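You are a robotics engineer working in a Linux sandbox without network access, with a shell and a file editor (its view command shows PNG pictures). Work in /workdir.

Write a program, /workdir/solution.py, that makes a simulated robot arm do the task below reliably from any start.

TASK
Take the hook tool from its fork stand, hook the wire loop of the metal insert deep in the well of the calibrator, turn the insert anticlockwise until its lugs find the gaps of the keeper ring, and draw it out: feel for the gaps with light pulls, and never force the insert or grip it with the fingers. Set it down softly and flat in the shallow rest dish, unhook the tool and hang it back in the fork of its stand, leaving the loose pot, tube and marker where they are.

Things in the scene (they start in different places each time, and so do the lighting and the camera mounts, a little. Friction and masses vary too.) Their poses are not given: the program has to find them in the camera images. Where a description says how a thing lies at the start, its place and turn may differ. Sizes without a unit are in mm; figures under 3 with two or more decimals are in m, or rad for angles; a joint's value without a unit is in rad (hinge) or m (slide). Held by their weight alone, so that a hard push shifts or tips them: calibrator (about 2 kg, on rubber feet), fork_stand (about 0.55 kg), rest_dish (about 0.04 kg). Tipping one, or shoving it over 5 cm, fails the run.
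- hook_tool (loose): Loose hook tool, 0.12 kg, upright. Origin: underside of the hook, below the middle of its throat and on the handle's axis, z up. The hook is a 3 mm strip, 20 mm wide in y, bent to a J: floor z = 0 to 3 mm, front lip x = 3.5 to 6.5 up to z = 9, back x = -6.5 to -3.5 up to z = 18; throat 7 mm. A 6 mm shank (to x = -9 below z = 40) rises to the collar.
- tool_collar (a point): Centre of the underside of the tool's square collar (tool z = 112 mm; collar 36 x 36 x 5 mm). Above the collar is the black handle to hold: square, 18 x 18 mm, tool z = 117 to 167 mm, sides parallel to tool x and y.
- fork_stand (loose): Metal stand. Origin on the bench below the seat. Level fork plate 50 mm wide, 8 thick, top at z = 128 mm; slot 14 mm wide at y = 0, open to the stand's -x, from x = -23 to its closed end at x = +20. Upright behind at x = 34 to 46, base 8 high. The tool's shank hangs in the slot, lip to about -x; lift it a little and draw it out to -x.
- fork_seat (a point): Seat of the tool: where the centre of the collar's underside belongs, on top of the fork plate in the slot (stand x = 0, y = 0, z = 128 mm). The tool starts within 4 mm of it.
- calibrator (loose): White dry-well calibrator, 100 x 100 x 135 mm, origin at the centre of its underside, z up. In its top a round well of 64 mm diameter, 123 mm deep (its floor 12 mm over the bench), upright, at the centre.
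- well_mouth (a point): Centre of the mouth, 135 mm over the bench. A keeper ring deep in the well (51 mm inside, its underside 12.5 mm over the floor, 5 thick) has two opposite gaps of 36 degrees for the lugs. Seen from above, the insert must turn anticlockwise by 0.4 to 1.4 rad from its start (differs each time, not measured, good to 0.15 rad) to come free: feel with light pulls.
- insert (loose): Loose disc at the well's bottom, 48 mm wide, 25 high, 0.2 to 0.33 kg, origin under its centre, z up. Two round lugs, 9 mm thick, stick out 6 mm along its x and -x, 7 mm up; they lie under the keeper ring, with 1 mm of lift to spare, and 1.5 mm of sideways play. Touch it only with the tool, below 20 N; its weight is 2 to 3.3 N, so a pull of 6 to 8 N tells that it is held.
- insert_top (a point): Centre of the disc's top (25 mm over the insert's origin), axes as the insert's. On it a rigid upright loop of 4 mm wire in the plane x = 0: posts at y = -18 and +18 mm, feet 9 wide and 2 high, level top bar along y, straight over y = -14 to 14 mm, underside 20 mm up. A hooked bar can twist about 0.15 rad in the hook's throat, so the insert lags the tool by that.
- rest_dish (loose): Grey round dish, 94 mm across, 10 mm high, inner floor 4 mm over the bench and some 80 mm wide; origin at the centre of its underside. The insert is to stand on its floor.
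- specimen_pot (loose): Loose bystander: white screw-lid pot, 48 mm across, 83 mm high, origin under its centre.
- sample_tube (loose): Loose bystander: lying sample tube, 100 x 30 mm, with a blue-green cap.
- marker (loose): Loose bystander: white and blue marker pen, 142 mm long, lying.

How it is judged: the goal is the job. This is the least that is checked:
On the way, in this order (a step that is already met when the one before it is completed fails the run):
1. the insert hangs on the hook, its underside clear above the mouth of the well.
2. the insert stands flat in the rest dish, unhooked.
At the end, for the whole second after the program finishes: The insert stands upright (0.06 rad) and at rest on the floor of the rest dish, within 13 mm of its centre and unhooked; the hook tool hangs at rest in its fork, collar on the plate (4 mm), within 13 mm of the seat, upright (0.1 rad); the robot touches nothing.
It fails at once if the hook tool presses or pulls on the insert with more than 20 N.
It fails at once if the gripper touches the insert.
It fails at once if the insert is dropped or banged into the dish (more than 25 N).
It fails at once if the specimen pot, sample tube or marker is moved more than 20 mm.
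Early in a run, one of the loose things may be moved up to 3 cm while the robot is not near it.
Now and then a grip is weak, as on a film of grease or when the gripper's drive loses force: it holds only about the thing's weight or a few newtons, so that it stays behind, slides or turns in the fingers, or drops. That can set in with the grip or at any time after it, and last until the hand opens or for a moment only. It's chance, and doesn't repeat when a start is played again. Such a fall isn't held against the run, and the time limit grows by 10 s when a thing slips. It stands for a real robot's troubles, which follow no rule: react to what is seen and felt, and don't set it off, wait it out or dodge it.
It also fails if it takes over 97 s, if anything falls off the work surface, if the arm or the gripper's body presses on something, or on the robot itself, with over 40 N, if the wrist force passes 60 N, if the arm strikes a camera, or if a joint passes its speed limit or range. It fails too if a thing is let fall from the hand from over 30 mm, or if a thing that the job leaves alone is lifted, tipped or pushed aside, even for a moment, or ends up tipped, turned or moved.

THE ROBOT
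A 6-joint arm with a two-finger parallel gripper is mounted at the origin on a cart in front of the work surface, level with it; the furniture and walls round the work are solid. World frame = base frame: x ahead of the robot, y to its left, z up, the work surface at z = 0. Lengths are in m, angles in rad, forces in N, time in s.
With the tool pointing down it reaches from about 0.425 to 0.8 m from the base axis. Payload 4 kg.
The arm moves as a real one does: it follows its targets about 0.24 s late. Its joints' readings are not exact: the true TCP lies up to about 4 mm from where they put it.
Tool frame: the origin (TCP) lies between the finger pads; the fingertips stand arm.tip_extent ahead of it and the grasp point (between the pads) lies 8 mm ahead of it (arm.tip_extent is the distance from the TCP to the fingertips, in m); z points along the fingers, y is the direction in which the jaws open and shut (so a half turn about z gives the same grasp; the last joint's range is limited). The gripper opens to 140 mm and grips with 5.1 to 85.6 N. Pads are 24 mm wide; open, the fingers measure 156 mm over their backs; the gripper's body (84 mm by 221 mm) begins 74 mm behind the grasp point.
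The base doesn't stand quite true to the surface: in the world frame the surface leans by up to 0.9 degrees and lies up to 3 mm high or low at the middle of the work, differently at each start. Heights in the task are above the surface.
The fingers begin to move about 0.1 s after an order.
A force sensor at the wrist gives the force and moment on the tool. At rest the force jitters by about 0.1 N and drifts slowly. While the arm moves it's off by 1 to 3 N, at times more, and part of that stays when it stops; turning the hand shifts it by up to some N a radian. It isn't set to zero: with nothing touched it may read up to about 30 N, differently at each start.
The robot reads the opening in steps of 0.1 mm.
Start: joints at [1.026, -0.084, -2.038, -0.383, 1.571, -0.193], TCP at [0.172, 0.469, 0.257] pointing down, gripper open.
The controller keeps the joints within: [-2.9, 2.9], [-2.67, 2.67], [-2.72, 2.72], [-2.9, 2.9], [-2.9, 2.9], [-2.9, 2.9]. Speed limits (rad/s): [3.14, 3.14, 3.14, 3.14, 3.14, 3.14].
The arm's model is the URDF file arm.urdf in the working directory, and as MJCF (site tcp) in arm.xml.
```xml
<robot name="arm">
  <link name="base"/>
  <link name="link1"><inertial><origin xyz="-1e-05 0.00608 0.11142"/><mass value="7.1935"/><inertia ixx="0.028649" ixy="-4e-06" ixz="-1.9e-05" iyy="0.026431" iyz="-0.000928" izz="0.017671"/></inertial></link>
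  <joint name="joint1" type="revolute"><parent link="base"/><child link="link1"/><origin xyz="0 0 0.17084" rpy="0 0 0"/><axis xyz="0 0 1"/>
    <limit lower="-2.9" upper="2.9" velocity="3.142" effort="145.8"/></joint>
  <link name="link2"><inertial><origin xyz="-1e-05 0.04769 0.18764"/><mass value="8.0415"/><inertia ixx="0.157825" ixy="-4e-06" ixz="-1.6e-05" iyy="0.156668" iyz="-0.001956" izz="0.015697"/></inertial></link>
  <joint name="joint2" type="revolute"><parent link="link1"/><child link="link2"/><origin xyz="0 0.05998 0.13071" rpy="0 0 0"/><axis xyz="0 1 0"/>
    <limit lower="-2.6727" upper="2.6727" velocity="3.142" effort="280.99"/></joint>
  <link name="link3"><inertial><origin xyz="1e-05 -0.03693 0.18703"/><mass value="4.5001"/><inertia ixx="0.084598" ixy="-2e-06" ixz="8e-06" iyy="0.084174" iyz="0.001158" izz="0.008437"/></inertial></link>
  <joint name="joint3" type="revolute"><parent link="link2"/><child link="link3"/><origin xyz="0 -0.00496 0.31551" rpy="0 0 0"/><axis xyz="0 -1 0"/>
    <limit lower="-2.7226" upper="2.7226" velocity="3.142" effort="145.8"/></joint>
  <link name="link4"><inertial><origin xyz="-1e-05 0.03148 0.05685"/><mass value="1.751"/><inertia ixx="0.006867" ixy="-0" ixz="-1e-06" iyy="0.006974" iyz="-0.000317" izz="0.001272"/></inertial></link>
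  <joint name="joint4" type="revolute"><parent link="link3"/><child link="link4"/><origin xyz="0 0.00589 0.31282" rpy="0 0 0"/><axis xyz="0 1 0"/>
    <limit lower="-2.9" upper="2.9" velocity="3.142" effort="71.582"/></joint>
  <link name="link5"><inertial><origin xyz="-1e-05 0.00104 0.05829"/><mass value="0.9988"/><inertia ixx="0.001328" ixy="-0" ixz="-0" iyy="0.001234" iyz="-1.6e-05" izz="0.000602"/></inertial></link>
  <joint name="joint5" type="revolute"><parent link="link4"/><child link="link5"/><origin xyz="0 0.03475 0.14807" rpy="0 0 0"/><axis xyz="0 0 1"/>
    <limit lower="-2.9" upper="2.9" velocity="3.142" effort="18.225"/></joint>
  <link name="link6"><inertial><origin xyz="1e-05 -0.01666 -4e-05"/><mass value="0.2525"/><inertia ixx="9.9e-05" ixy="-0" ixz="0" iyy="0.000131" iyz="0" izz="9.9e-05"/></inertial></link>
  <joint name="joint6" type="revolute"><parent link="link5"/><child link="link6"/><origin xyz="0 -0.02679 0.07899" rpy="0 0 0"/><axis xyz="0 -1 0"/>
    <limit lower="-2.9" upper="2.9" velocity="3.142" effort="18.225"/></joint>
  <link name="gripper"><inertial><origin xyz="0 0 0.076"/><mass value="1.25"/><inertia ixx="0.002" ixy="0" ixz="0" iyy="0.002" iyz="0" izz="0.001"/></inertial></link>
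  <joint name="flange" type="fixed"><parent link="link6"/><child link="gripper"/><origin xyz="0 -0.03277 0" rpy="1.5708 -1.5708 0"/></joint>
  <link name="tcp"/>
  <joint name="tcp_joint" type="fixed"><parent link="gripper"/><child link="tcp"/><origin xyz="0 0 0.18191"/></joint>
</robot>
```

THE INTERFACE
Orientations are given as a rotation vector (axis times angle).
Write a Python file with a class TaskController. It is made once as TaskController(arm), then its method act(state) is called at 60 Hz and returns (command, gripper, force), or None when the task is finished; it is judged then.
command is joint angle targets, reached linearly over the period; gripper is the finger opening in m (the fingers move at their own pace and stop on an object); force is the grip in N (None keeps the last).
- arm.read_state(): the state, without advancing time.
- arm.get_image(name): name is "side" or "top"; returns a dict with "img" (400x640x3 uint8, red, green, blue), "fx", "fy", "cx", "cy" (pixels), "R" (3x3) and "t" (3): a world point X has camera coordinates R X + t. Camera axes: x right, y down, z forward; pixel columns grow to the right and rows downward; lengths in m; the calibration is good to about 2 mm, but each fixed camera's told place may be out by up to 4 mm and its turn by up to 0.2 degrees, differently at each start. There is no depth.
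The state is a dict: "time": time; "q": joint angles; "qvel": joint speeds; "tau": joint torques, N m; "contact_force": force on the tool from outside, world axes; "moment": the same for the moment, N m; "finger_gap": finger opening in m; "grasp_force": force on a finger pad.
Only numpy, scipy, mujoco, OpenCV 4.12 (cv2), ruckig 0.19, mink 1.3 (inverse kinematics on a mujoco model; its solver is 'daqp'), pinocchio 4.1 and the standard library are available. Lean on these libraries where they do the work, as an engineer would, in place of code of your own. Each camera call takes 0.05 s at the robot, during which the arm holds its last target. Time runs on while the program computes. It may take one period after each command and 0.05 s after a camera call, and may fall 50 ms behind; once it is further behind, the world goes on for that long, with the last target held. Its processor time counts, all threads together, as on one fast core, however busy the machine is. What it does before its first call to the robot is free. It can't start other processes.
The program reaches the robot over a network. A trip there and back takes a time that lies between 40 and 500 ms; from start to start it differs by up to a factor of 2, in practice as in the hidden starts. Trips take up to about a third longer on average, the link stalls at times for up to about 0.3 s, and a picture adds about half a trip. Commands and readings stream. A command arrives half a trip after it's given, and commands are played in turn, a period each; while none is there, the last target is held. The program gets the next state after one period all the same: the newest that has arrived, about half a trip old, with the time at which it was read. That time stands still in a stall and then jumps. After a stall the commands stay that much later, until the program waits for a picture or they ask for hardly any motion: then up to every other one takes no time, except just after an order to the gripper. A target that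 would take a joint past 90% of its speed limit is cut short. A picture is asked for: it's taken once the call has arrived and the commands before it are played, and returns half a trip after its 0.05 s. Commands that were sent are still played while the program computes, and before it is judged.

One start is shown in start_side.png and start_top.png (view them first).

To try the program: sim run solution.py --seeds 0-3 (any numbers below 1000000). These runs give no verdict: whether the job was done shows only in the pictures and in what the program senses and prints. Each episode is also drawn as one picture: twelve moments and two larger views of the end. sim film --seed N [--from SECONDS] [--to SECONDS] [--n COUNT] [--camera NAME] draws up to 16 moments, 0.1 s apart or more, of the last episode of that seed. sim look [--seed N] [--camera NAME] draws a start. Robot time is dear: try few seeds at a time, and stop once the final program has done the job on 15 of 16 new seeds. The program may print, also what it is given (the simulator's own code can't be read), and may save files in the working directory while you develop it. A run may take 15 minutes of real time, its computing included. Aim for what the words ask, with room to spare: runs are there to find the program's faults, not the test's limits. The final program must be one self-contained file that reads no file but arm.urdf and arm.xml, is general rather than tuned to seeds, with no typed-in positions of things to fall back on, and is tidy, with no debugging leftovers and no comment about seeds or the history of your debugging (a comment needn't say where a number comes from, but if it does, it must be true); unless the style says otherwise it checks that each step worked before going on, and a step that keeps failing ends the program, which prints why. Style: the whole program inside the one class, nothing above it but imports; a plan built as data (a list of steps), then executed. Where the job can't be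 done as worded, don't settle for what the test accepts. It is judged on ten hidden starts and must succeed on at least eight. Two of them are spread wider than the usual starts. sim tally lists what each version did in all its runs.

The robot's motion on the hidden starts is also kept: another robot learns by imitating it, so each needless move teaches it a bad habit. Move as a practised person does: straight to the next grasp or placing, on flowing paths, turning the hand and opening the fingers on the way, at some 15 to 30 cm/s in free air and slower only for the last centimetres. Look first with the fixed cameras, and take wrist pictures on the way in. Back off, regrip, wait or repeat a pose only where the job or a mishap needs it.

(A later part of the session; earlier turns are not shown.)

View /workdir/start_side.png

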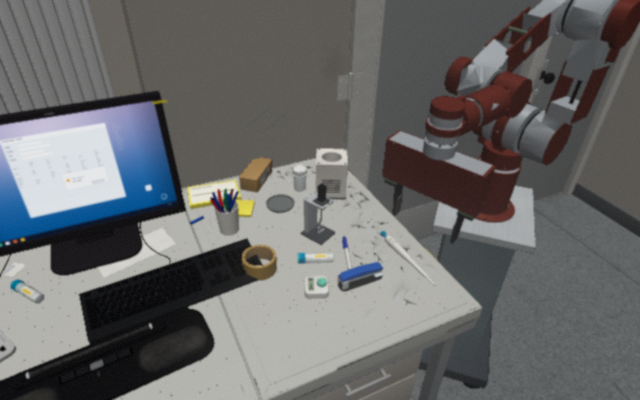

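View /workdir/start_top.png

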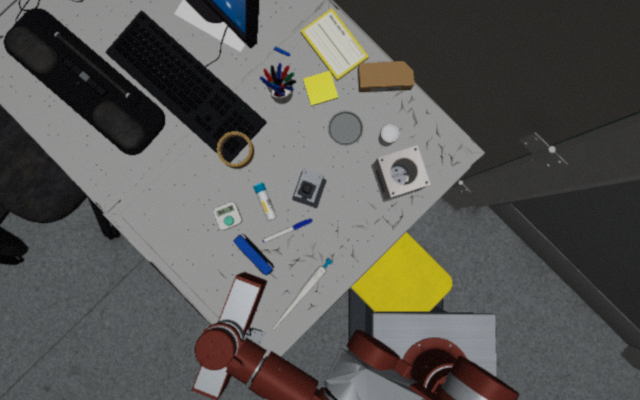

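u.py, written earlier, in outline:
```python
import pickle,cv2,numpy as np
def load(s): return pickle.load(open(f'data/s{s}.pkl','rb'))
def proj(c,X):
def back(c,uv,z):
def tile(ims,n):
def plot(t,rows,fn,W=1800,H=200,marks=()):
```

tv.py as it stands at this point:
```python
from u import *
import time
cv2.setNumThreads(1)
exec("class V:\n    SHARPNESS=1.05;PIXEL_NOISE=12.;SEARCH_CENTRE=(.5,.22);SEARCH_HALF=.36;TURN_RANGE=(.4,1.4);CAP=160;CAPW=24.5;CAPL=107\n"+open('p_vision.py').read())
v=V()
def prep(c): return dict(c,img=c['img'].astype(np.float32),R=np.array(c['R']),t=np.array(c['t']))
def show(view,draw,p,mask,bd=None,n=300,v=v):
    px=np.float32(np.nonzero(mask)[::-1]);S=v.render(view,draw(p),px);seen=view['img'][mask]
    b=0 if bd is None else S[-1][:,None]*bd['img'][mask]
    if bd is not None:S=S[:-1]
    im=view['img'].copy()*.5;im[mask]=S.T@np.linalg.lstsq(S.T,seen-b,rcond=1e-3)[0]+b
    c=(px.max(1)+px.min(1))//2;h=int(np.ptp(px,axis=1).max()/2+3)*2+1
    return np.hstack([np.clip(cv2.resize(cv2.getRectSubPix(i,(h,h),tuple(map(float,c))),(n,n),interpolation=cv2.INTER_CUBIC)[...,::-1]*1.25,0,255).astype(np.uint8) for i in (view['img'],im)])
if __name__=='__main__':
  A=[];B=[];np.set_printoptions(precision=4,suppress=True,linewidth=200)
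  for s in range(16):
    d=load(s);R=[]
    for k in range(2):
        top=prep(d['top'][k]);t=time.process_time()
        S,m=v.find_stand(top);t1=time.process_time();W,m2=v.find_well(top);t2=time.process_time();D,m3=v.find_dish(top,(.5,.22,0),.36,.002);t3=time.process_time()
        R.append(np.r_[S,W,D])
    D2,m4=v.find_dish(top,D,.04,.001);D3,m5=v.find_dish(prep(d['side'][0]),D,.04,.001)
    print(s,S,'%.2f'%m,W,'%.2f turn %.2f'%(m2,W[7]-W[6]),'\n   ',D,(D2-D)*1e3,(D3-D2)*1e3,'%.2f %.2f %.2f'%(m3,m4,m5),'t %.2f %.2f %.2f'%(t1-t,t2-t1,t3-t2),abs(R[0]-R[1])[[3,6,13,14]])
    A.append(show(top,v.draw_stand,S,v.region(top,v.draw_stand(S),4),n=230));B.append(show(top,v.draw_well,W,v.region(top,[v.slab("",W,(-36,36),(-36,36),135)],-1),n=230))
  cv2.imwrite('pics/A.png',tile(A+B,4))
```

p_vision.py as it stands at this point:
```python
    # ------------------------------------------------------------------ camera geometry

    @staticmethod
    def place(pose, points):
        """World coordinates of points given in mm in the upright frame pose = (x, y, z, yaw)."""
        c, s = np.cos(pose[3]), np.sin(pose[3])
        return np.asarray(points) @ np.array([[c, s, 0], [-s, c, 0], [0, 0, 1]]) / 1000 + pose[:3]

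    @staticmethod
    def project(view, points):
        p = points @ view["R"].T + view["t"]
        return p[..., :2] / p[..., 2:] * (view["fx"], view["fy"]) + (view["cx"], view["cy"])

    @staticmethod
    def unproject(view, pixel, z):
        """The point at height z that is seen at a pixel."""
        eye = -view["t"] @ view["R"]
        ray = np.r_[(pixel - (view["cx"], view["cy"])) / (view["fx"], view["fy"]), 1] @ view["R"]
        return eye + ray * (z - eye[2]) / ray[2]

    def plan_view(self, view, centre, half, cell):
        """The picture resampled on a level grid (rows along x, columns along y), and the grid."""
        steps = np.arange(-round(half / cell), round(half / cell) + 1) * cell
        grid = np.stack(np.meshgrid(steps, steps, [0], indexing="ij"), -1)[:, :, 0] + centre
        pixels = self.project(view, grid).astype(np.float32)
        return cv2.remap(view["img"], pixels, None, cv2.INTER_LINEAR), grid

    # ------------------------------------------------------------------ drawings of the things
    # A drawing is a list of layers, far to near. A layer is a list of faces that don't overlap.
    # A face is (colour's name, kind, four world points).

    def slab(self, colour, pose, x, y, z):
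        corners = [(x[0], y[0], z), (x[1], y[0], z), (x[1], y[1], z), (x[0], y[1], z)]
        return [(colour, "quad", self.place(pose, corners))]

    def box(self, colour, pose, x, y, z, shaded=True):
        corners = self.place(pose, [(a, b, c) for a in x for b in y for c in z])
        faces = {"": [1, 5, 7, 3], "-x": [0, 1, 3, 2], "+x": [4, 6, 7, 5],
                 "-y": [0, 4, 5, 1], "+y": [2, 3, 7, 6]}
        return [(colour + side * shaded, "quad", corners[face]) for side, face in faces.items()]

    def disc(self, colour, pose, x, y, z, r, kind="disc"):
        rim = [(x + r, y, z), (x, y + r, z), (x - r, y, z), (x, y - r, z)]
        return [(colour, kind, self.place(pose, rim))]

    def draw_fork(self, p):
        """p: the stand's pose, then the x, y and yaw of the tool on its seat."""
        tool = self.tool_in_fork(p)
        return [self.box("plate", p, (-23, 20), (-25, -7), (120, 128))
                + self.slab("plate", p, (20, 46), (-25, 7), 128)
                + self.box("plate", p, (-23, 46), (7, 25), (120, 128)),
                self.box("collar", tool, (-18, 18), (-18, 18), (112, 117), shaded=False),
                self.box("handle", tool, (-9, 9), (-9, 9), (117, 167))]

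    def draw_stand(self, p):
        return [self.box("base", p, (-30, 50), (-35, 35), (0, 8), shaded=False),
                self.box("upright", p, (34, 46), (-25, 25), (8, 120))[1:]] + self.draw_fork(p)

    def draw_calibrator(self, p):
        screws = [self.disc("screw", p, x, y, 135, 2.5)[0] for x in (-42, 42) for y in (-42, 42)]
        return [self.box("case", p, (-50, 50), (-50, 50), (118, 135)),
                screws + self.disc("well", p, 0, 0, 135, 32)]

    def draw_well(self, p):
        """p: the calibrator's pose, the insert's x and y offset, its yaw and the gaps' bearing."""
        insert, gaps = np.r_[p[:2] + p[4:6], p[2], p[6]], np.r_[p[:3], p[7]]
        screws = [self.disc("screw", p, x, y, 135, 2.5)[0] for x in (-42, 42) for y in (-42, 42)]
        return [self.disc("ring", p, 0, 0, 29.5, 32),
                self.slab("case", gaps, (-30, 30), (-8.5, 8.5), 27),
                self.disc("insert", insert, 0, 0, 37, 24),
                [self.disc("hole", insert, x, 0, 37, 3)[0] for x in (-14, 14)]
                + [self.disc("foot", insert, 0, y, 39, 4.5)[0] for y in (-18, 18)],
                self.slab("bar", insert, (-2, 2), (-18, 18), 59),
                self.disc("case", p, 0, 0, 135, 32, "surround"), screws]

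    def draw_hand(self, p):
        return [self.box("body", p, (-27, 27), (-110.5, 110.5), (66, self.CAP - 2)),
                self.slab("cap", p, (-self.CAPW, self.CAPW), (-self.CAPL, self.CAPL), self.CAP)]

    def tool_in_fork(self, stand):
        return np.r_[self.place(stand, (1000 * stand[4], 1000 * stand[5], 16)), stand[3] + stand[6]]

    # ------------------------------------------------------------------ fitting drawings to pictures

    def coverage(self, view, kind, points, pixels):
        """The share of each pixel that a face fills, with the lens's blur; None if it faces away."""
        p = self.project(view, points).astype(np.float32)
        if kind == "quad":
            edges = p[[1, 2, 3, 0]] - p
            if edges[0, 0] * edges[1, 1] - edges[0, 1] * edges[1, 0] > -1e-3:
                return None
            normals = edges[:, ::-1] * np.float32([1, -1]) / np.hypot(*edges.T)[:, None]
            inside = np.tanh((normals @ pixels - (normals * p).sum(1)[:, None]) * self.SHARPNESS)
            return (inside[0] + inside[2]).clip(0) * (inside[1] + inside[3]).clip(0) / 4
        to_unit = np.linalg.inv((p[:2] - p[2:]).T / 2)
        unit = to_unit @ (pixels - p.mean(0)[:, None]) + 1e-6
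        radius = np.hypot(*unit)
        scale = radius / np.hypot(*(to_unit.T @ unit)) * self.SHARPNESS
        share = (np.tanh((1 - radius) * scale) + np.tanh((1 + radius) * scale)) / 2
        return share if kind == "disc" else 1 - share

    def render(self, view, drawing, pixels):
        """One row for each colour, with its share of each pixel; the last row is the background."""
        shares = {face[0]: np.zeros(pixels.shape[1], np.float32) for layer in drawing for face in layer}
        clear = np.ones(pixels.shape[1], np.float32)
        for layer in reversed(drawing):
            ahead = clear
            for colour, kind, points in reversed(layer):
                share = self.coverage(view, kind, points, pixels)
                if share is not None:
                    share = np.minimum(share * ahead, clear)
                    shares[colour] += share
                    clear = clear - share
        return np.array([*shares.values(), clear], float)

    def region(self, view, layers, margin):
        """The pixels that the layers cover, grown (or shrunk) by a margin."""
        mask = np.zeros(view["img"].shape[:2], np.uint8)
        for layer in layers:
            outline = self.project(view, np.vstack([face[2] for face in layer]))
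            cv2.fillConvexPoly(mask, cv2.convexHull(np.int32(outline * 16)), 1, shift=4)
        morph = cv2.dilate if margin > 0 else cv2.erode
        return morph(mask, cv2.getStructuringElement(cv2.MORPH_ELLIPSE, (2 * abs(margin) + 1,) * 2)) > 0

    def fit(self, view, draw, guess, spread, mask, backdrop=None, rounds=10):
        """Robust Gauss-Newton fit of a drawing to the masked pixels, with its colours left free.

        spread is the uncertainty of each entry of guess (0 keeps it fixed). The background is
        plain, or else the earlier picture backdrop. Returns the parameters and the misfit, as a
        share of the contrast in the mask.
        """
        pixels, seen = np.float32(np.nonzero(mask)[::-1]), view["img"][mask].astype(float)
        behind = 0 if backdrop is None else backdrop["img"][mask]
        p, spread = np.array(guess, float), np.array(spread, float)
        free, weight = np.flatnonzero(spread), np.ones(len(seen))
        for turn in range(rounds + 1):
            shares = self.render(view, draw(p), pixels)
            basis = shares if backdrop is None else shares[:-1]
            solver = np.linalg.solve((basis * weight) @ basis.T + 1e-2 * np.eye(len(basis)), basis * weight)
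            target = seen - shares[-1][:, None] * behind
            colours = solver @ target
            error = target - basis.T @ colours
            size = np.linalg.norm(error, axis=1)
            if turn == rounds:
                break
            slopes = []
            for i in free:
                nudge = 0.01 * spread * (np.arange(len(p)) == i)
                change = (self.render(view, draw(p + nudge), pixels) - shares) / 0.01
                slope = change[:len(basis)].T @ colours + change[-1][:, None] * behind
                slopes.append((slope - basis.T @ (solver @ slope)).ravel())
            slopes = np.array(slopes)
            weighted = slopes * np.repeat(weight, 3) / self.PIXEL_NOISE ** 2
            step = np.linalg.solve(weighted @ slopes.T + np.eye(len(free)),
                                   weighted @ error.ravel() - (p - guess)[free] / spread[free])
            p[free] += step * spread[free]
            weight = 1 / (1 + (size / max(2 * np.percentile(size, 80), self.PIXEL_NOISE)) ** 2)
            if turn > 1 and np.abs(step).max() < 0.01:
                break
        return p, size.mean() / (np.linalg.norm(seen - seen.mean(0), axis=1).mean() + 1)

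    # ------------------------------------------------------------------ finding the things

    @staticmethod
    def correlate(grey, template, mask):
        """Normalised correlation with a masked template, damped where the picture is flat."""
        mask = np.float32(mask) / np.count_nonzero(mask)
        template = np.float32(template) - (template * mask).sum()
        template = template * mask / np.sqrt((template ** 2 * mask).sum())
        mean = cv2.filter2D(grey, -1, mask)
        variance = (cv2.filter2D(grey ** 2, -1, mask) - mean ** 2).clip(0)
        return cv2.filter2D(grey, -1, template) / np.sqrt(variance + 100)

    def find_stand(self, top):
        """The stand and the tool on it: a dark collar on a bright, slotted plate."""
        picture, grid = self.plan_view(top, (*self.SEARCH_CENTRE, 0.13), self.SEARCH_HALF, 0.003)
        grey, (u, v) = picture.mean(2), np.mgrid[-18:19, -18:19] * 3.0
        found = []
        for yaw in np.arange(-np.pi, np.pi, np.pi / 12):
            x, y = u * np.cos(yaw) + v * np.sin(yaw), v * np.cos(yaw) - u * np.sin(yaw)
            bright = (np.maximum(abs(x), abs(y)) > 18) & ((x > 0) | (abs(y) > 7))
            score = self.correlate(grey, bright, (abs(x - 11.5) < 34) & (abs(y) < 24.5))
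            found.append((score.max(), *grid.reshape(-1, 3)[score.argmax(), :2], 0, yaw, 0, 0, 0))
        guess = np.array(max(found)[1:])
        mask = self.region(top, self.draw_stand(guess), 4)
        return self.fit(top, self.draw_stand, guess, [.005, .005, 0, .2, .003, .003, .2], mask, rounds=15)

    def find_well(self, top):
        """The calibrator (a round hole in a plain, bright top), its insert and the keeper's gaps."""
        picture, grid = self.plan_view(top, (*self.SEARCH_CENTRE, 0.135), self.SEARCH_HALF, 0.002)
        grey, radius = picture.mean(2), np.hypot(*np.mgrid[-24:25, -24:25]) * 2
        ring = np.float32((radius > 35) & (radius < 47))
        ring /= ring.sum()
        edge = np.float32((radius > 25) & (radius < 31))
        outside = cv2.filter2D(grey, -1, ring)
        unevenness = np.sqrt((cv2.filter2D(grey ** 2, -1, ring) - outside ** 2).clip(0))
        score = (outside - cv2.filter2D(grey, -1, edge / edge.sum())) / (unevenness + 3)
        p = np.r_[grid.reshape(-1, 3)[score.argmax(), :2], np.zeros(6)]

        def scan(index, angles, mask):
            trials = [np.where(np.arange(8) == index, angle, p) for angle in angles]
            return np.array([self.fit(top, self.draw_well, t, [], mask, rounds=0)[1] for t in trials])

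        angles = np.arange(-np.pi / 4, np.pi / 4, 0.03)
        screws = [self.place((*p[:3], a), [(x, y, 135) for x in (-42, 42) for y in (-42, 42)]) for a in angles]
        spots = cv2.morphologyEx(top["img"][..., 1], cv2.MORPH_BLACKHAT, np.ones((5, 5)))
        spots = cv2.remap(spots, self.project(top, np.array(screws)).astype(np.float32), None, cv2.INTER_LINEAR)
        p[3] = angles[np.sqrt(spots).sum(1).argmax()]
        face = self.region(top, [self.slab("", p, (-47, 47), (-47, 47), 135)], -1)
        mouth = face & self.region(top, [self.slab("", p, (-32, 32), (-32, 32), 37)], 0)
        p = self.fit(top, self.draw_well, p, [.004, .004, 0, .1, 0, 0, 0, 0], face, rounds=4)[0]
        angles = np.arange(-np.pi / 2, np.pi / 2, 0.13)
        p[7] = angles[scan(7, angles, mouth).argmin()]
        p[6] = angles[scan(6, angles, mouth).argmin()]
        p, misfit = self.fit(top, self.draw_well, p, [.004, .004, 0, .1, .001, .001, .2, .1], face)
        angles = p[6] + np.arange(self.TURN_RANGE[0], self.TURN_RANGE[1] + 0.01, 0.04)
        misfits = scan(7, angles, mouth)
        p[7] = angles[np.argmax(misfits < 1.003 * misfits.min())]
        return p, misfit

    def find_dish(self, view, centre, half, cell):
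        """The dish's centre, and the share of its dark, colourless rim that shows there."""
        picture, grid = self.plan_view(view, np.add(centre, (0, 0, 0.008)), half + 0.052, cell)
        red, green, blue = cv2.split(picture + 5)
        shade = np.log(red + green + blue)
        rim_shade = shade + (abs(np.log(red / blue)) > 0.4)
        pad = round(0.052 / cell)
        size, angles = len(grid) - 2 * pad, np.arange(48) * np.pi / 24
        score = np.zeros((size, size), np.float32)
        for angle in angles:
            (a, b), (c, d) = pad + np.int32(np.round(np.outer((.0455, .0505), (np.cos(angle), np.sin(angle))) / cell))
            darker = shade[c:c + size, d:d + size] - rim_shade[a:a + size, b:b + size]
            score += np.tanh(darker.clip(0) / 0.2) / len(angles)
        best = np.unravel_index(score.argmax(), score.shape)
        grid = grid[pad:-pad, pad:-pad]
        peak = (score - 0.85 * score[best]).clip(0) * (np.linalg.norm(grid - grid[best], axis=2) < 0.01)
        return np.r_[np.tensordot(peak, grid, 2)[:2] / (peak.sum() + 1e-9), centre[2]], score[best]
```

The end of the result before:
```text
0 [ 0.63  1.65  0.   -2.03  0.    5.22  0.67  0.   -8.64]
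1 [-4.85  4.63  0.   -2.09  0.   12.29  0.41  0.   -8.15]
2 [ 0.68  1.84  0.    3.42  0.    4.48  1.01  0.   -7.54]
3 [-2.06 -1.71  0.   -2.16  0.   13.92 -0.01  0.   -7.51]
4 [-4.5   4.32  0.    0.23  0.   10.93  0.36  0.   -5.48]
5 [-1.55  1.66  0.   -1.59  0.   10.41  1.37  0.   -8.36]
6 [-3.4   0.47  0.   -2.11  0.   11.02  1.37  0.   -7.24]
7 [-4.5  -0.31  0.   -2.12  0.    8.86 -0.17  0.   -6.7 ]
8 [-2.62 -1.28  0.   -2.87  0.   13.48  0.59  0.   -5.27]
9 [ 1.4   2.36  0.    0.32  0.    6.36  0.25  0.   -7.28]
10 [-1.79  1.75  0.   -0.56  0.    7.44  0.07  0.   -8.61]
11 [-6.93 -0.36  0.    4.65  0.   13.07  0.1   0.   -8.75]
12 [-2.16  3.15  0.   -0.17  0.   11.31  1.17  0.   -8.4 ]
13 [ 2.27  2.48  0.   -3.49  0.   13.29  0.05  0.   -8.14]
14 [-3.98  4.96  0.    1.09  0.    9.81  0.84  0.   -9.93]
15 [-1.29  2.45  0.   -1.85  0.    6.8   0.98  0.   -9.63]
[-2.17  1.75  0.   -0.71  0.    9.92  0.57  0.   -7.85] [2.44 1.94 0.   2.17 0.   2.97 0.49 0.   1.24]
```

```bash
cd /workdir; python3 - <<'E'
s=open('p_vision.py').read()
s=s.replace('''(-27, 27), (-110.5, 110.5), (66, self.CAP - 2)),
                self.slab("cap", p, (-self.CAPW, self.CAPW), (-self.CAPL, self.CAPL), self.CAP)]''','''(-25, 25), (-110.5, 110.5), (80, 176.5)),
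                self.slab("cap", p, (-23.8, 23.8), (-105.3, 105.3), 177)]''')
s=s.replace('''        return [self.box("base", p, (-30, 50), (-35, 35), (0, 8), shaded=False),''','''        """p: as for the fork, then the x and y by which the bench's lean displaces the base."""
        base = p[:4] + (p[7], p[8], 0, 0)
        return [self.box("base", base, (-28, 52), (-35, 35), (0, 8), shaded=False),''')
s=s.replace("0, yaw, 0, 0, 0))","0, yaw))").replace("guess = np.array(max(found)[1:])","guess = np.r_[max(found)[1:], np.zeros(5)]")
s=s.replace("[.005, .005, 0, .2, .003, .003, .2], mask, rounds=15)","[.005, .005, 0, .2, .003, .003, .2, .001, .001], mask)")
s=s.replace('''        rim_shade = shade + (abs(np.log(red / blue)) > 0.4)
''','''        tint = np.log(red / blue)
        coloured = abs(tint - np.median(tint[shade >= np.median(shade)])) > 0.35
        rim_shade, bench_shade = shade + 9 * coloured, shade - 9 * coloured
''').replace("darker = shade[c","darker = bench_shade[c").replace("(.0455, .0505)","(.046, .051)").replace("/ 0.2) /","/ 0.15) /")
open('p_vision.py','w').write(s)
E
sed -i 's/SHARPNESS=1.05/SHARPNESS=1.13/' tv.py; OPENBLAS_NUM_THREADS=1 python3 tv.py | cut -c1-150
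cat > p_head.py <<'E'
import cv2
import mink
import mujoco
import numpy as np
import ruckig


class TaskController:
    SHARPNESS = 1.13
    PIXEL_NOISE = 12.0
    SEARCH_CENTRE, SEARCH_HALF = (0.5, 0.22), 0.36
    TURN_RANGE = (0.4, 1.4)
    PERIOD=1/60
    def __init__(self, arm):
        cv2.setNumThreads(1)
        self.arm = arm
        model = mujoco.MjModel.from_xml_path("arm.xml")
        self.commanded, self.measured = mink.Configuration(model), mink.Configuration(model)
        self.task = mink.FrameTask("tcp", "site", 1, 1)
        self.opening=.05; self.goal=None; self.forces=[]; self.script=self.execute()
    def act(self, state):
        self.state=state
        self.measured.update(state["q"])
        frame = self.measured.get_transform_frame_to_world("tcp", "site")
        self.hand = np.r_[frame.translation(), frame.rotation().compute_yaw_radians()]
        self.forces.append(state["contact_force"])
        if self.goal is None:
            self.goal=self.hand.copy(); self.commanded.update(state["q"])
        if next(self.script,'done')=='done': return None
        rotation = mink.SO3.from_rpy_radians(np.pi, 0, self.goal[3])
        self.task.set_target(mink.SE3.from_rotation_and_translation(rotation, self.goal[:3]))
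        for _ in range(2):
            self.commanded.integrate_inplace(mink.solve_ik(self.commanded, [self.task], 1, "daqp", 1e-9), 1)
        return self.commanded.q, self.opening, 60
    def force(self,n=4): return np.mean(self.forces[-n:],0)
    def go(s,p,T):
        a=s.goal.copy();n=int(T*60)
        for i in range(1,n+1):
            u=i/n;s.goal=a+(np.array(p)-a)*(3*u**2-2*u**3);yield
    def picture(self,name):
        v=self.arm.get_image(name)
        return dict(v,img=np.float32(v['img']),R=np.array(v['R']),t=np.array(v['t']))
    def feel(s,d,dist,v,lim,zero):
        a=s.goal.copy()
        for i in range(int(dist/v*60)):
            s.goal=a+np.r_[d,0]*v*i/60;yield
            if -(s.force()-zero)@d>lim:
                print('touch',(s.hand-a)*1e3,(s.goal-a)*1e3,s.force()-zero);s.goal=a+np.r_[d,0]*((s.hand-a)[:3]@d);return True
        return False
    def eye(s,old):
        out=[]
        for name,o,sp in zip(('top','side'),old,([.006,.006,0,.01],[.006,0,.006,0])):
            vw=s.picture(name);p=s.hand
            for it in range(2):
                m=s.region(vw,[s.box('',p,(-25,25),y,(90,177)) for y in ((-110,-70),(70,110))],4)&~s.region(vw,[s.box('',p,(-33,33),(-33,33),(177,300))],1)
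                p,e=s.fit(vw,s.draw_hand,p,sp,m,o)
            print(name,(p-s.hand)*1e3,e);out.append((vw,(p-s.hand)[:3]))
        return out
    def loc(s,E,raw,draw,h):
        (top,a),(side,b)=E
        p=raw.copy();p[:3]+=b-a;sp=np.zeros(len(p));sp[[0,2]]=.002,.005;q=p
        for it in range(2):q,e=s.fit(side,draw,q,sp,s.region(side,draw(q),-1))
        print('loc',(q-p)[:3]*1e3,e)
        r=raw.copy();r[:3]=s.unproject(top,s.project(top,raw[:3]+[0,0,h]),h+q[2]-p[2])-[0,0,h]-a
        return r
    def execute(s):
        old=[s.picture('top'),s.picture('side')]
        S,_=s.find_stand(old[0]);W,_=s.find_well(old[0]);D,_=s.find_dish(old[0],(.5,.22,0),.36,.002)
        at=lambda f,x,y,z:np.r_[s.place(f,(x,y,z+143)),f[3]]
        yield from s.go(at(s.tool_in_fork(S),0,0,65),1.8);yield from s.go(s.goal,.8)
        E=s.eye(old);S2=s.loc(E,S,s.draw_fork,.13);s.loc(E,W,s.draw_calibrator,.135)
        g=at(s.tool_in_fork(S2),0,0,0)
        yield from s.go(g,.8);yield from s.go(g,.5);s.opening=0;yield from s.go(g,1)
        print(s.state['finger_gap'],s.state['grasp_force'])
        out=np.r_[-np.cos(S[3]),-np.sin(S[3]),0,0];up=np.array([0,0,1.,0])
        yield from s.go(g+up*.006,.5);yield from s.go(g+up*.01+out*.05,.8);yield from s.go(s.goal+up*.14,1)
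        I=lambda W:np.r_[W[:2]+W[4:6],W[2],W[6]]
        yield from s.go(at(I(W),14,0,155),1.3);yield from s.go(s.goal,.8)
        E=s.eye(old);W2=s.loc(E,W,s.draw_calibrator,.135);I=I(W2)
        yield from s.go(at(I,14,0,70),1);yield from s.go(s.goal,.6)
        yield from s.feel(-up[:3],.026,.012,2.5,s.force(10));yield from s.go(s.goal,.6);z=s.force(10)
        fw=np.r_[-np.cos(I[3]),-np.sin(I[3]),0]
        yield from s.feel(fw,.020,.004,2.5,z);s.goal=s.goal-np.r_[fw,0]*.002;yield from s.go(s.goal,.8)
        yield from s.feel(up[:3],.018,.002,6,z);yield from s.go(s.goal,1.2);s.picture('side')
        yield from s.go(s.goal-up*.002,.5);yield from s.go(s.goal+[0,0,0,W[7]-W[6]+.15],2.5);yield from s.go(s.goal,.8)
        held=yield from s.feel(up[:3],.008,.002,6,s.force(10));yield from s.go(s.goal,.8)
        if not held:
            yield from s.feel(up[:3],.02,.01,4,s.force(10))
            yield from s.go(s.goal+up*.12,1.5);yield from s.go(s.goal,.8);s.picture('side')

E
cat > dev.py <<'E'

import pickle as _pk, time as _tm
_Base=TaskController
class TaskController(_Base):
    def __init__(s,arm):
        np.set_printoptions(precision=2,suppress=True,linewidth=200);s._log=[];s._pics=[];s._fits=[];super().__init__(arm)
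    def picture(s,name):
        v=super().picture(name);s._pics.append(dict(v,img=np.uint8(v['img']),name=name,hand=s.hand.copy(),time=s.state['time']));return v
    def _save(s): _pk.dump(dict(log=np.array(s._log),pics=s._pics,fits=s._fits),open('data/run_%08d.pkl'%int(abs(s._pics[0]['t'][0])*1e8),'wb'));print('KEY %08d'%int(abs(s._pics[0]['t'][0])*1e8))
    def act(s,st):
        try: r=super().act(st)
        except Exception:
            import traceback;print(traceback.format_exc());r=None
        s._log.append(np.r_[st['time'],s.goal,s.hand,st['contact_force'],st['moment'],st['finger_gap'],st['grasp_force']])
        if r is None: s._save()
        return r
E
cat > r.sh <<'E'
cat p_head.py p_vision.py > solution.py; cat solution.py dev.py $2 > try.py; sim run try.py --seeds $1 > r.log; grep -v KEY r.log
python3 - <<'P'
import re,os
for b in open('r.log').read().split('\nseed '):
    s=re.match(r'(?:seed )?(\d+):',b);k=re.search(r'KEY (\d+)',b)
    if s and k: os.rename(f'data/run_{k[1]}.pkl',f'data/r{s[1]}.pkl')
P
E
cat > pl.py <<'E'
from u import *
import sys
d=pickle.load(open(f'data/r{sys.argv[1]}.pkl','rb'));L=d['log'];L=L[(L[:,0]>=float(sys.argv[2]))&(L[:,0]<=float(sys.argv[3]))]
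m=np.median(L,0);c=lambda x:np.clip(x*1e3,-20,20)
plot(L[:,0],[('z',L[:,[3,7]]*1e3),('z goal, hand',c(L[:,[3,7]]-m[7])),('xy goal, hand',c(L[:,[1,2,5,6]]-m[[5,6,5,6]])),('yaw',L[:,[4,8]]),('F',L[:,9:12]-L[:8,9:12].mean(0)),('M',L[:,12:15]-L[0,12:15]),('gap',np.clip(L[:,15]*1e3,15,20)),('grasp',L[:,16])],'pics/p.png',H=210)
E
sh r.sh 2; python3 pl.py 2 4 60
```

View /workdir/pics/p.png

```text
0 [ 0.4972  0.1965  0.      0.29    0.0001 -0.0012 -0.1959  0.0006  0.0003] 0.08 [ 0.6273  0.1232  0.     -0.3429 -0.0004  0.0009 -0.4013  0.8787] 0.1
    [0.5598 0.3859 0.    ] [ 0.0371 -0.0249  0.    ] [-7.9126  7.3418  0.    ] 0.95 0.95 0.95 t 0.36 0.20 0.04 [0.0006 0.0015 0.     0.    ]
1 [ 0.5079  0.095   0.     -0.297  -0.0005  0.0008  0.0982 -0.0008  0.001 ] 0.10 [ 0.5773  0.2749  0.      0.3129 -0.0014 -0.0003  0.3233  1.1233] 0.0
    [0.6383 0.0477 0.    ] [-0.058  -0.0833  0.    ] [ 0.5983 -3.5735  0.    ] 0.88 0.88 0.53 t 0.35 0.20 0.04 [0.0001 0.0001 0.     0.    ]
2 [ 0.4523  0.2927  0.      0.3726  0.0012 -0.0001 -0.0552  0.0012  0.0018] 0.08 [ 0.5617  0.1281  0.     -0.2864 -0.0005  0.0007 -0.3202  0.5598] 0.1
    [0.6146 0.2561 0.    ] [ 0.0092 -0.1306  0.    ] [-1.5542 13.0765  0.    ] 0.92 0.92 0.92 t 0.35 0.18 0.04 [0.0018 0.0031 0.     0.    ]
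3 [ 0.4406  0.3316  0.     -0.1776  0.0009  0.0003 -0.1981  0.0025 -0.    ] 0.09 [0.5465 0.1384 0.     0.0588 0.0013 0.     0.0669 0.9069] 0.10 turn 0
    [0.5871 0.2728 0.    ] [0.0591 0.1379 0.    ] [-0.2188  1.3833  0.    ] 0.85 0.87 0.94 t 0.34 0.19 0.04 [0.0002 0.001  0.     0.0001]
4 [ 0.3525  0.3563  0.      0.371   0.0019 -0.0006  0.0927 -0.0012 -0.0003] 0.12 [ 0.548   0.2575  0.     -0.2969 -0.0001 -0.0001 -0.3038  0.5762] 0.1
    [0.6451 0.0931 0.    ] [ 0.0526 -0.1773  0.    ] [ 4.7697 -1.7877  0.    ] 0.80 0.81 0.35 t 0.35 0.20 0.04 [0.0004 0.0036 0.     0.    ]
5 [ 0.4843  0.1788  0.     -0.0908  0.0006  0.0003  0.0184  0.0015  0.0012] 0.09 [ 0.4379  0.3691  0.     -0.1532 -0.0004  0.0017 -0.2146  0.7454] 0.1
    [0.5982 0.1025 0.    ] [0.0348 0.0142 0.    ] [-3.2959  9.9653  0.    ] 0.67 0.66 0.63 t 0.36 0.20 0.04 [0.0006 0.0012 0.     0.    ]
6 [ 0.4047  0.2466  0.     -0.3596 -0.0015  0.0004  0.0546 -0.0012 -0.    ] 0.08 [ 0.4979  0.0692  0.     -0.0844 -0.001  -0.0008 -0.0397  0.4403] 0.1
    [0.5656 0.3211 0.    ] [-0.0517 -0.0267  0.    ] [0.5708 1.4376 0.    ] 0.77 0.76 0.94 t 0.36 0.18 0.04 [0.0009 0.0047 0.     0.    ]
7 [ 0.4026  0.2122  0.      0.398   0.0009  0.0004 -0.1121  0.0011  0.0014] 0.10 [ 0.577   0.2211  0.     -0.1906  0.0016  0.0009 -0.2217  0.5383] 0.1
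    [0.577  0.3617 0.    ] [ 0.0106 -0.145   0.    ] [-0.3115  4.1142  0.    ] 0.81 0.81 0.93 t 0.37 0.20 0.04 [0.0004 0.0004 0.     0.    ]
8 [ 0.3624  0.2246  0.     -0.1953  0.0002  0.0009  0.1745 -0.0003  0.    ] 0.09 [ 0.5444  0.1014  0.      0.2011 -0.001  -0.0003  0.1504  0.8304] 0.0
    [0.5901 0.3446 0.    ] [-0.0643 -0.0492  0.    ] [-1.3749  2.4563  0.    ] 0.77 0.76 0.90 t 0.37 0.20 0.04 [0.     0.0001 0.     0.    ]
9 [ 0.4098  0.3211  0.     -0.149   0.0015 -0.0004 -0.0924 -0.0001 -0.001 ] 0.08 [ 0.6571  0.0949  0.      0.1961 -0.0019 -0.0012  0.1785  0.7385] 0.0
    [0.5406 0.2843 0.    ] [-0.2217 -0.0262  0.    ] [-4.9896 12.8277  0.    ] 0.61 0.58 0.86 t 0.33 0.19 0.04 [0.0013 0.0017 0.     0.    ]
10 [ 0.3709  0.2818  0.     -0.2857  0.0008 -0.0006 -0.1158 -0.0015  0.0012] 0.09 [ 0.5397  0.2493  0.     -0.2483 -0.0011  0.0013 -0.2798  0.7602] 0.
    [ 0.55   -0.0071  0.    ] [ 0.0493 -0.0687  0.    ] [-1.9233 12.1985  0.    ] 0.86 0.87 0.62 t 0.33 0.20 0.04 [0.0007 0.0023 0.     0.0001]
11 [ 0.4866  0.1224  0.      0.1344 -0.0005  0.0004  0.1905  0.0006 -0.0015] 0.10 [ 0.4635  0.3565  0.     -0.3302  0.0003 -0.0009 -0.3161  0.6439] 0.
    [0.6492 0.1417 0.    ] [ 0.0711 -0.1146  0.    ] [12.4727  3.6051  0.    ] 0.94 0.95 0.86 t 0.35 0.20 0.04 [0.0005 0.0027 0.     0.    ]
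12 [ 0.4573  0.0977  0.     -0.0228  0.0019 -0.0003  0.0534  0.0022 -0.001 ] 0.09 [ 0.5993  0.2188  0.     -0.2269  0.0016 -0.0005 -0.227   0.293 ] 0.
    [0.5037 0.3819 0.    ] [ 0.0508 -0.0552  0.    ] [ 1.9686 -0.8038  0.    ] 0.90 0.89 0.97 t 0.37 0.19 0.04 [0.0002 0.0013 0.     0.    ]
13 [ 0.4617  0.2509  0.      0.0187 -0.0022  0.0009 -0.1054 -0.0005  0.0009] 0.09 [ 0.4494  0.3909  0.     -0.1666 -0.0001  0.0006 -0.1194  0.4006] 0.
    [0.5985 0.1774 0.    ] [ 0.1047 -0.0079  0.    ] [-11.8107   1.9411   0.    ] 0.83 0.84 0.94 t 0.37 0.20 0.04 [0.     0.0008 0.     0.    ]
14 [ 0.3682  0.2742  0.     -0.218   0.0007  0.001  -0.0154  0.0011 -0.0008] 0.08 [0.5143 0.1791 0.     0.2528 0.0005 0.0004 0.1746 1.2946] 0.12 turn 
    [0.6268 0.2863 0.    ] [ 0.0725 -0.0606  0.    ] [ 2.8104 -1.3649  0.    ] 0.92 0.92 0.95 t 0.35 0.18 0.04 [0.0001 0.     0.     0.    ]
15 [ 0.4549  0.0808  0.     -0.0916 -0.0016  0.0001 -0.0791  0.0007  0.001 ] 0.09 [ 0.5309  0.19    0.     -0.3175  0.0005  0.0017 -0.2623  0.6977] 0.
    [0.4857 0.3334 0.    ] [ 0.0163 -0.1914  0.    ] [-4.02   9.332  0.   ] 0.56 0.54 0.91 t 0.37 0.20 0.04 [0.001  0.001  0.     0.0001]
seed 2: ran (43.95 s, 0.62 s of it while the program computed)
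  peaks (forces smoothed over 0.04 s; joint_speed as a share of its limit): {'wrist_N': 11.97, 'joint_speed': 0.23}
  printed:
    top [ 2.69  0.55  0.   -5.12] 0.20688616614552088
    side [ 5.67  0.   -4.1   0.  ] 0.12864600022917158
    loc [ 0.66  0.   -4.35] 0.08986093256309063
    loc [ 3.61  0.   13.22] 0.6631413841893922
    0.017653 59.96589124202728
    top [ 3.34 -0.31  0.   -4.89] 0.14128459696525306
    side [ 6.09  0.   -4.2   0.  ] 0.230851630732293
    loc [ 0.88  0.   -6.08] 0.3252056201794399
    touch [-0.51 -0.05 11.51 -0.  ] [ 0.   0.  13.3  0. ] [ 3.85 -1.04 -6.18]
seed 2 drawn, picture: /workdir/pics/film_18_2.png
1 run
```

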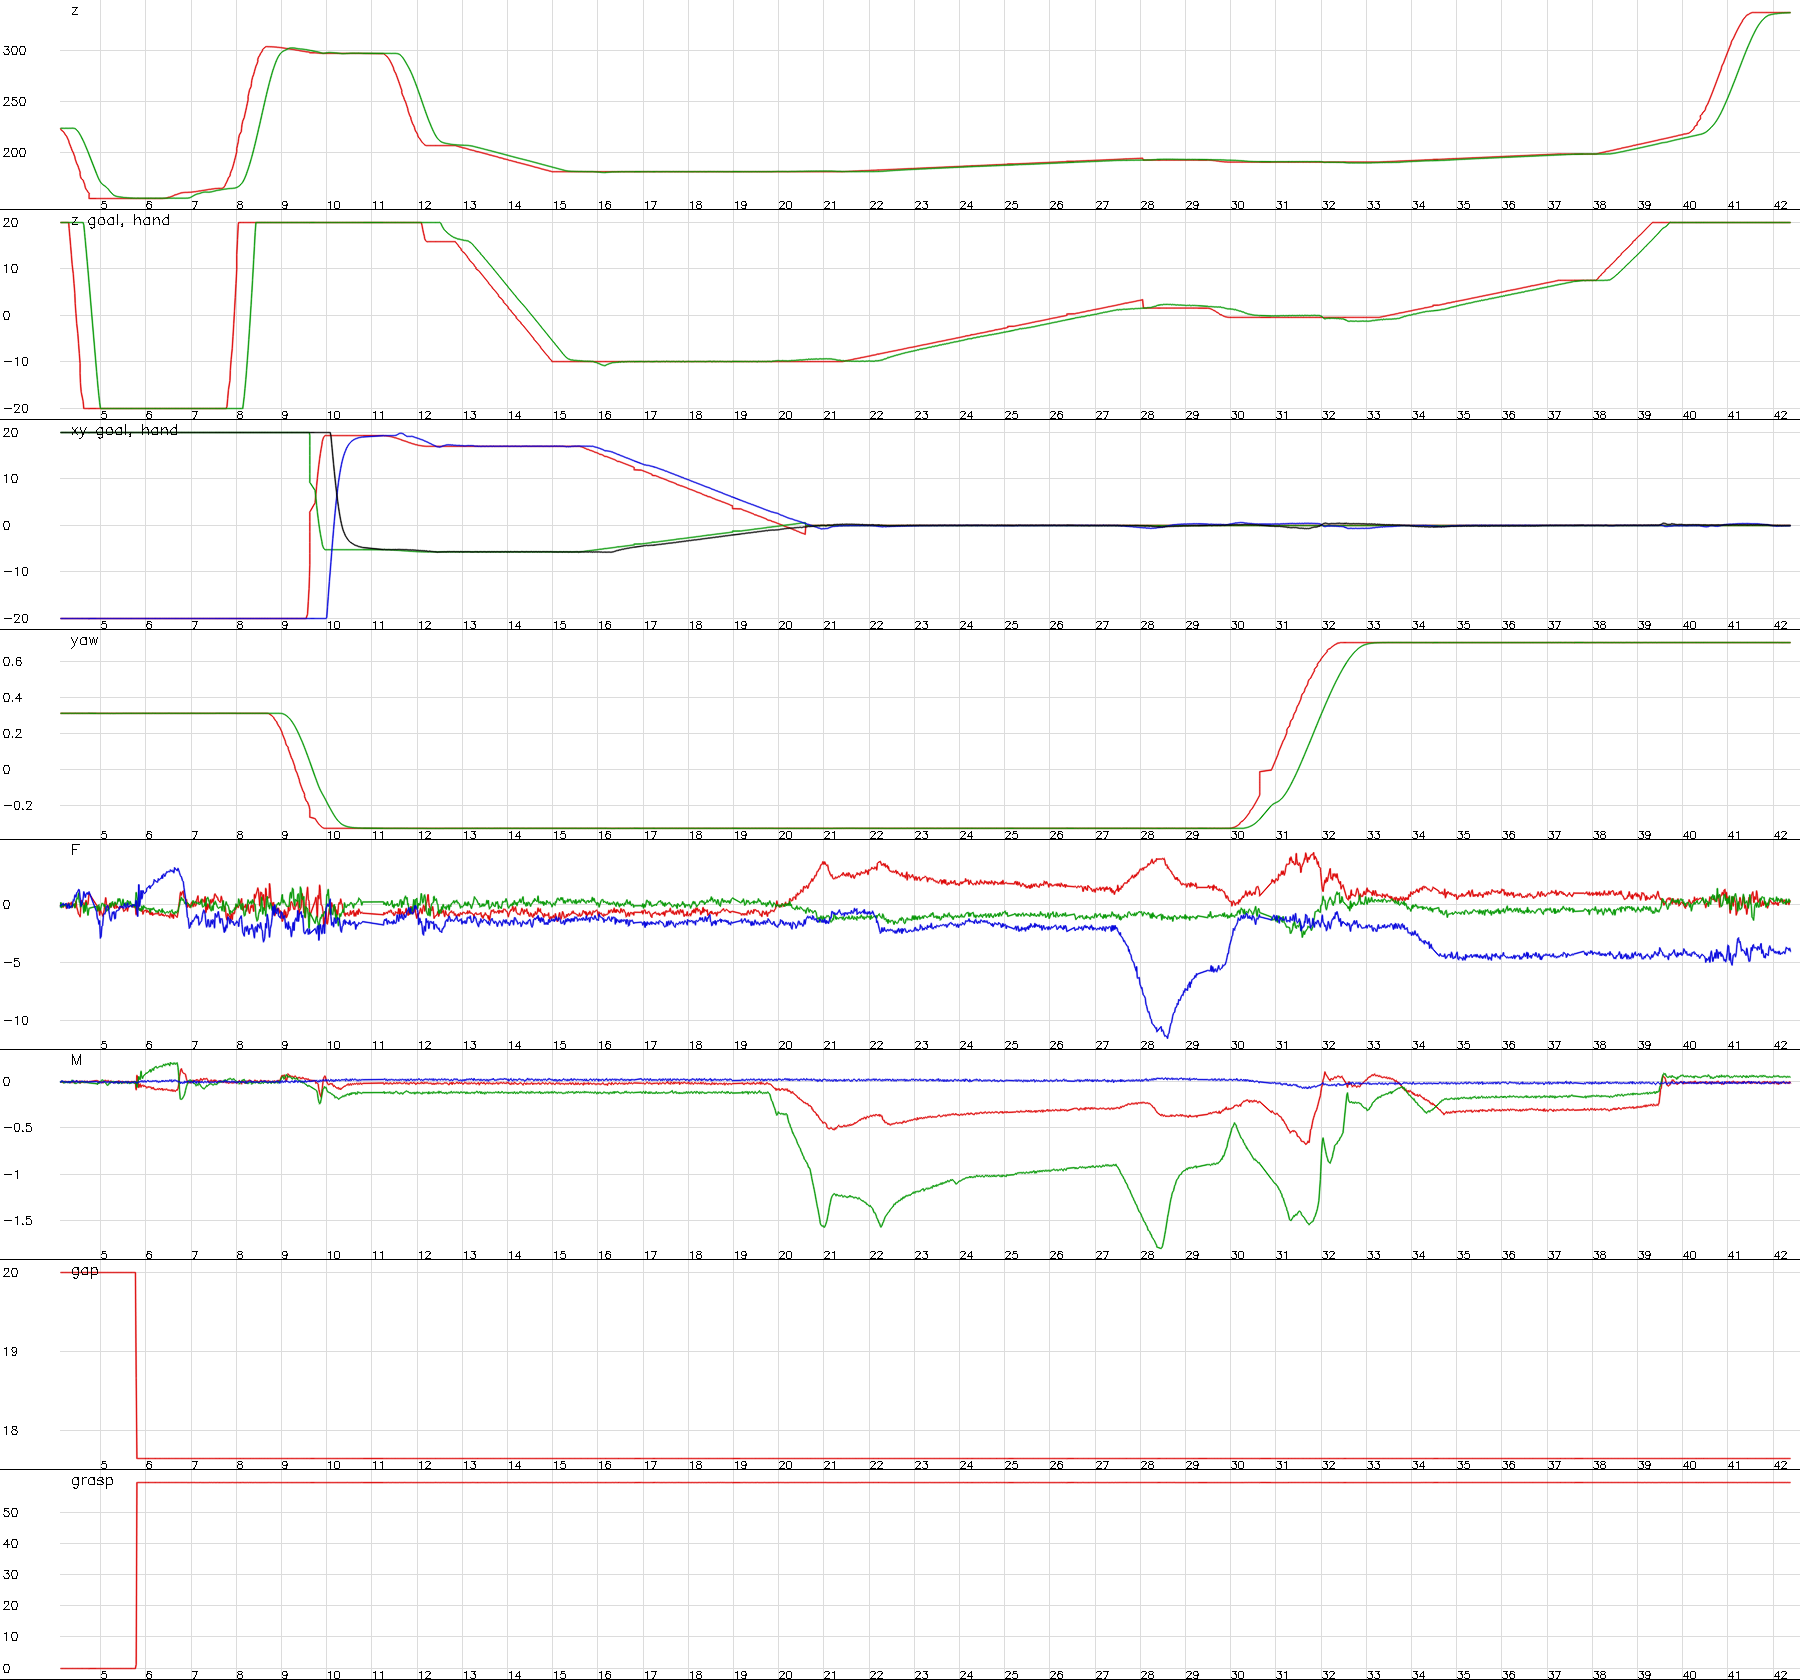

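```bash
cd /workdir; python3 - <<'E'
from u import *
d=pickle.load(open('data/r2.pkl','rb'));P=[p for p in d['pics'] if p['name']=='side'][1:]
A=[rect(p,p['hand'][:3]+[.005,0,-.097],[-np.cos(p['hand'][3]),-np.sin(p['hand'][3]),0],[0,0,1],.11,800,.05) for p in P]
cv2.imwrite('pics/A.png',tile(A,2))
E
```

View /workdir/pics/A.png

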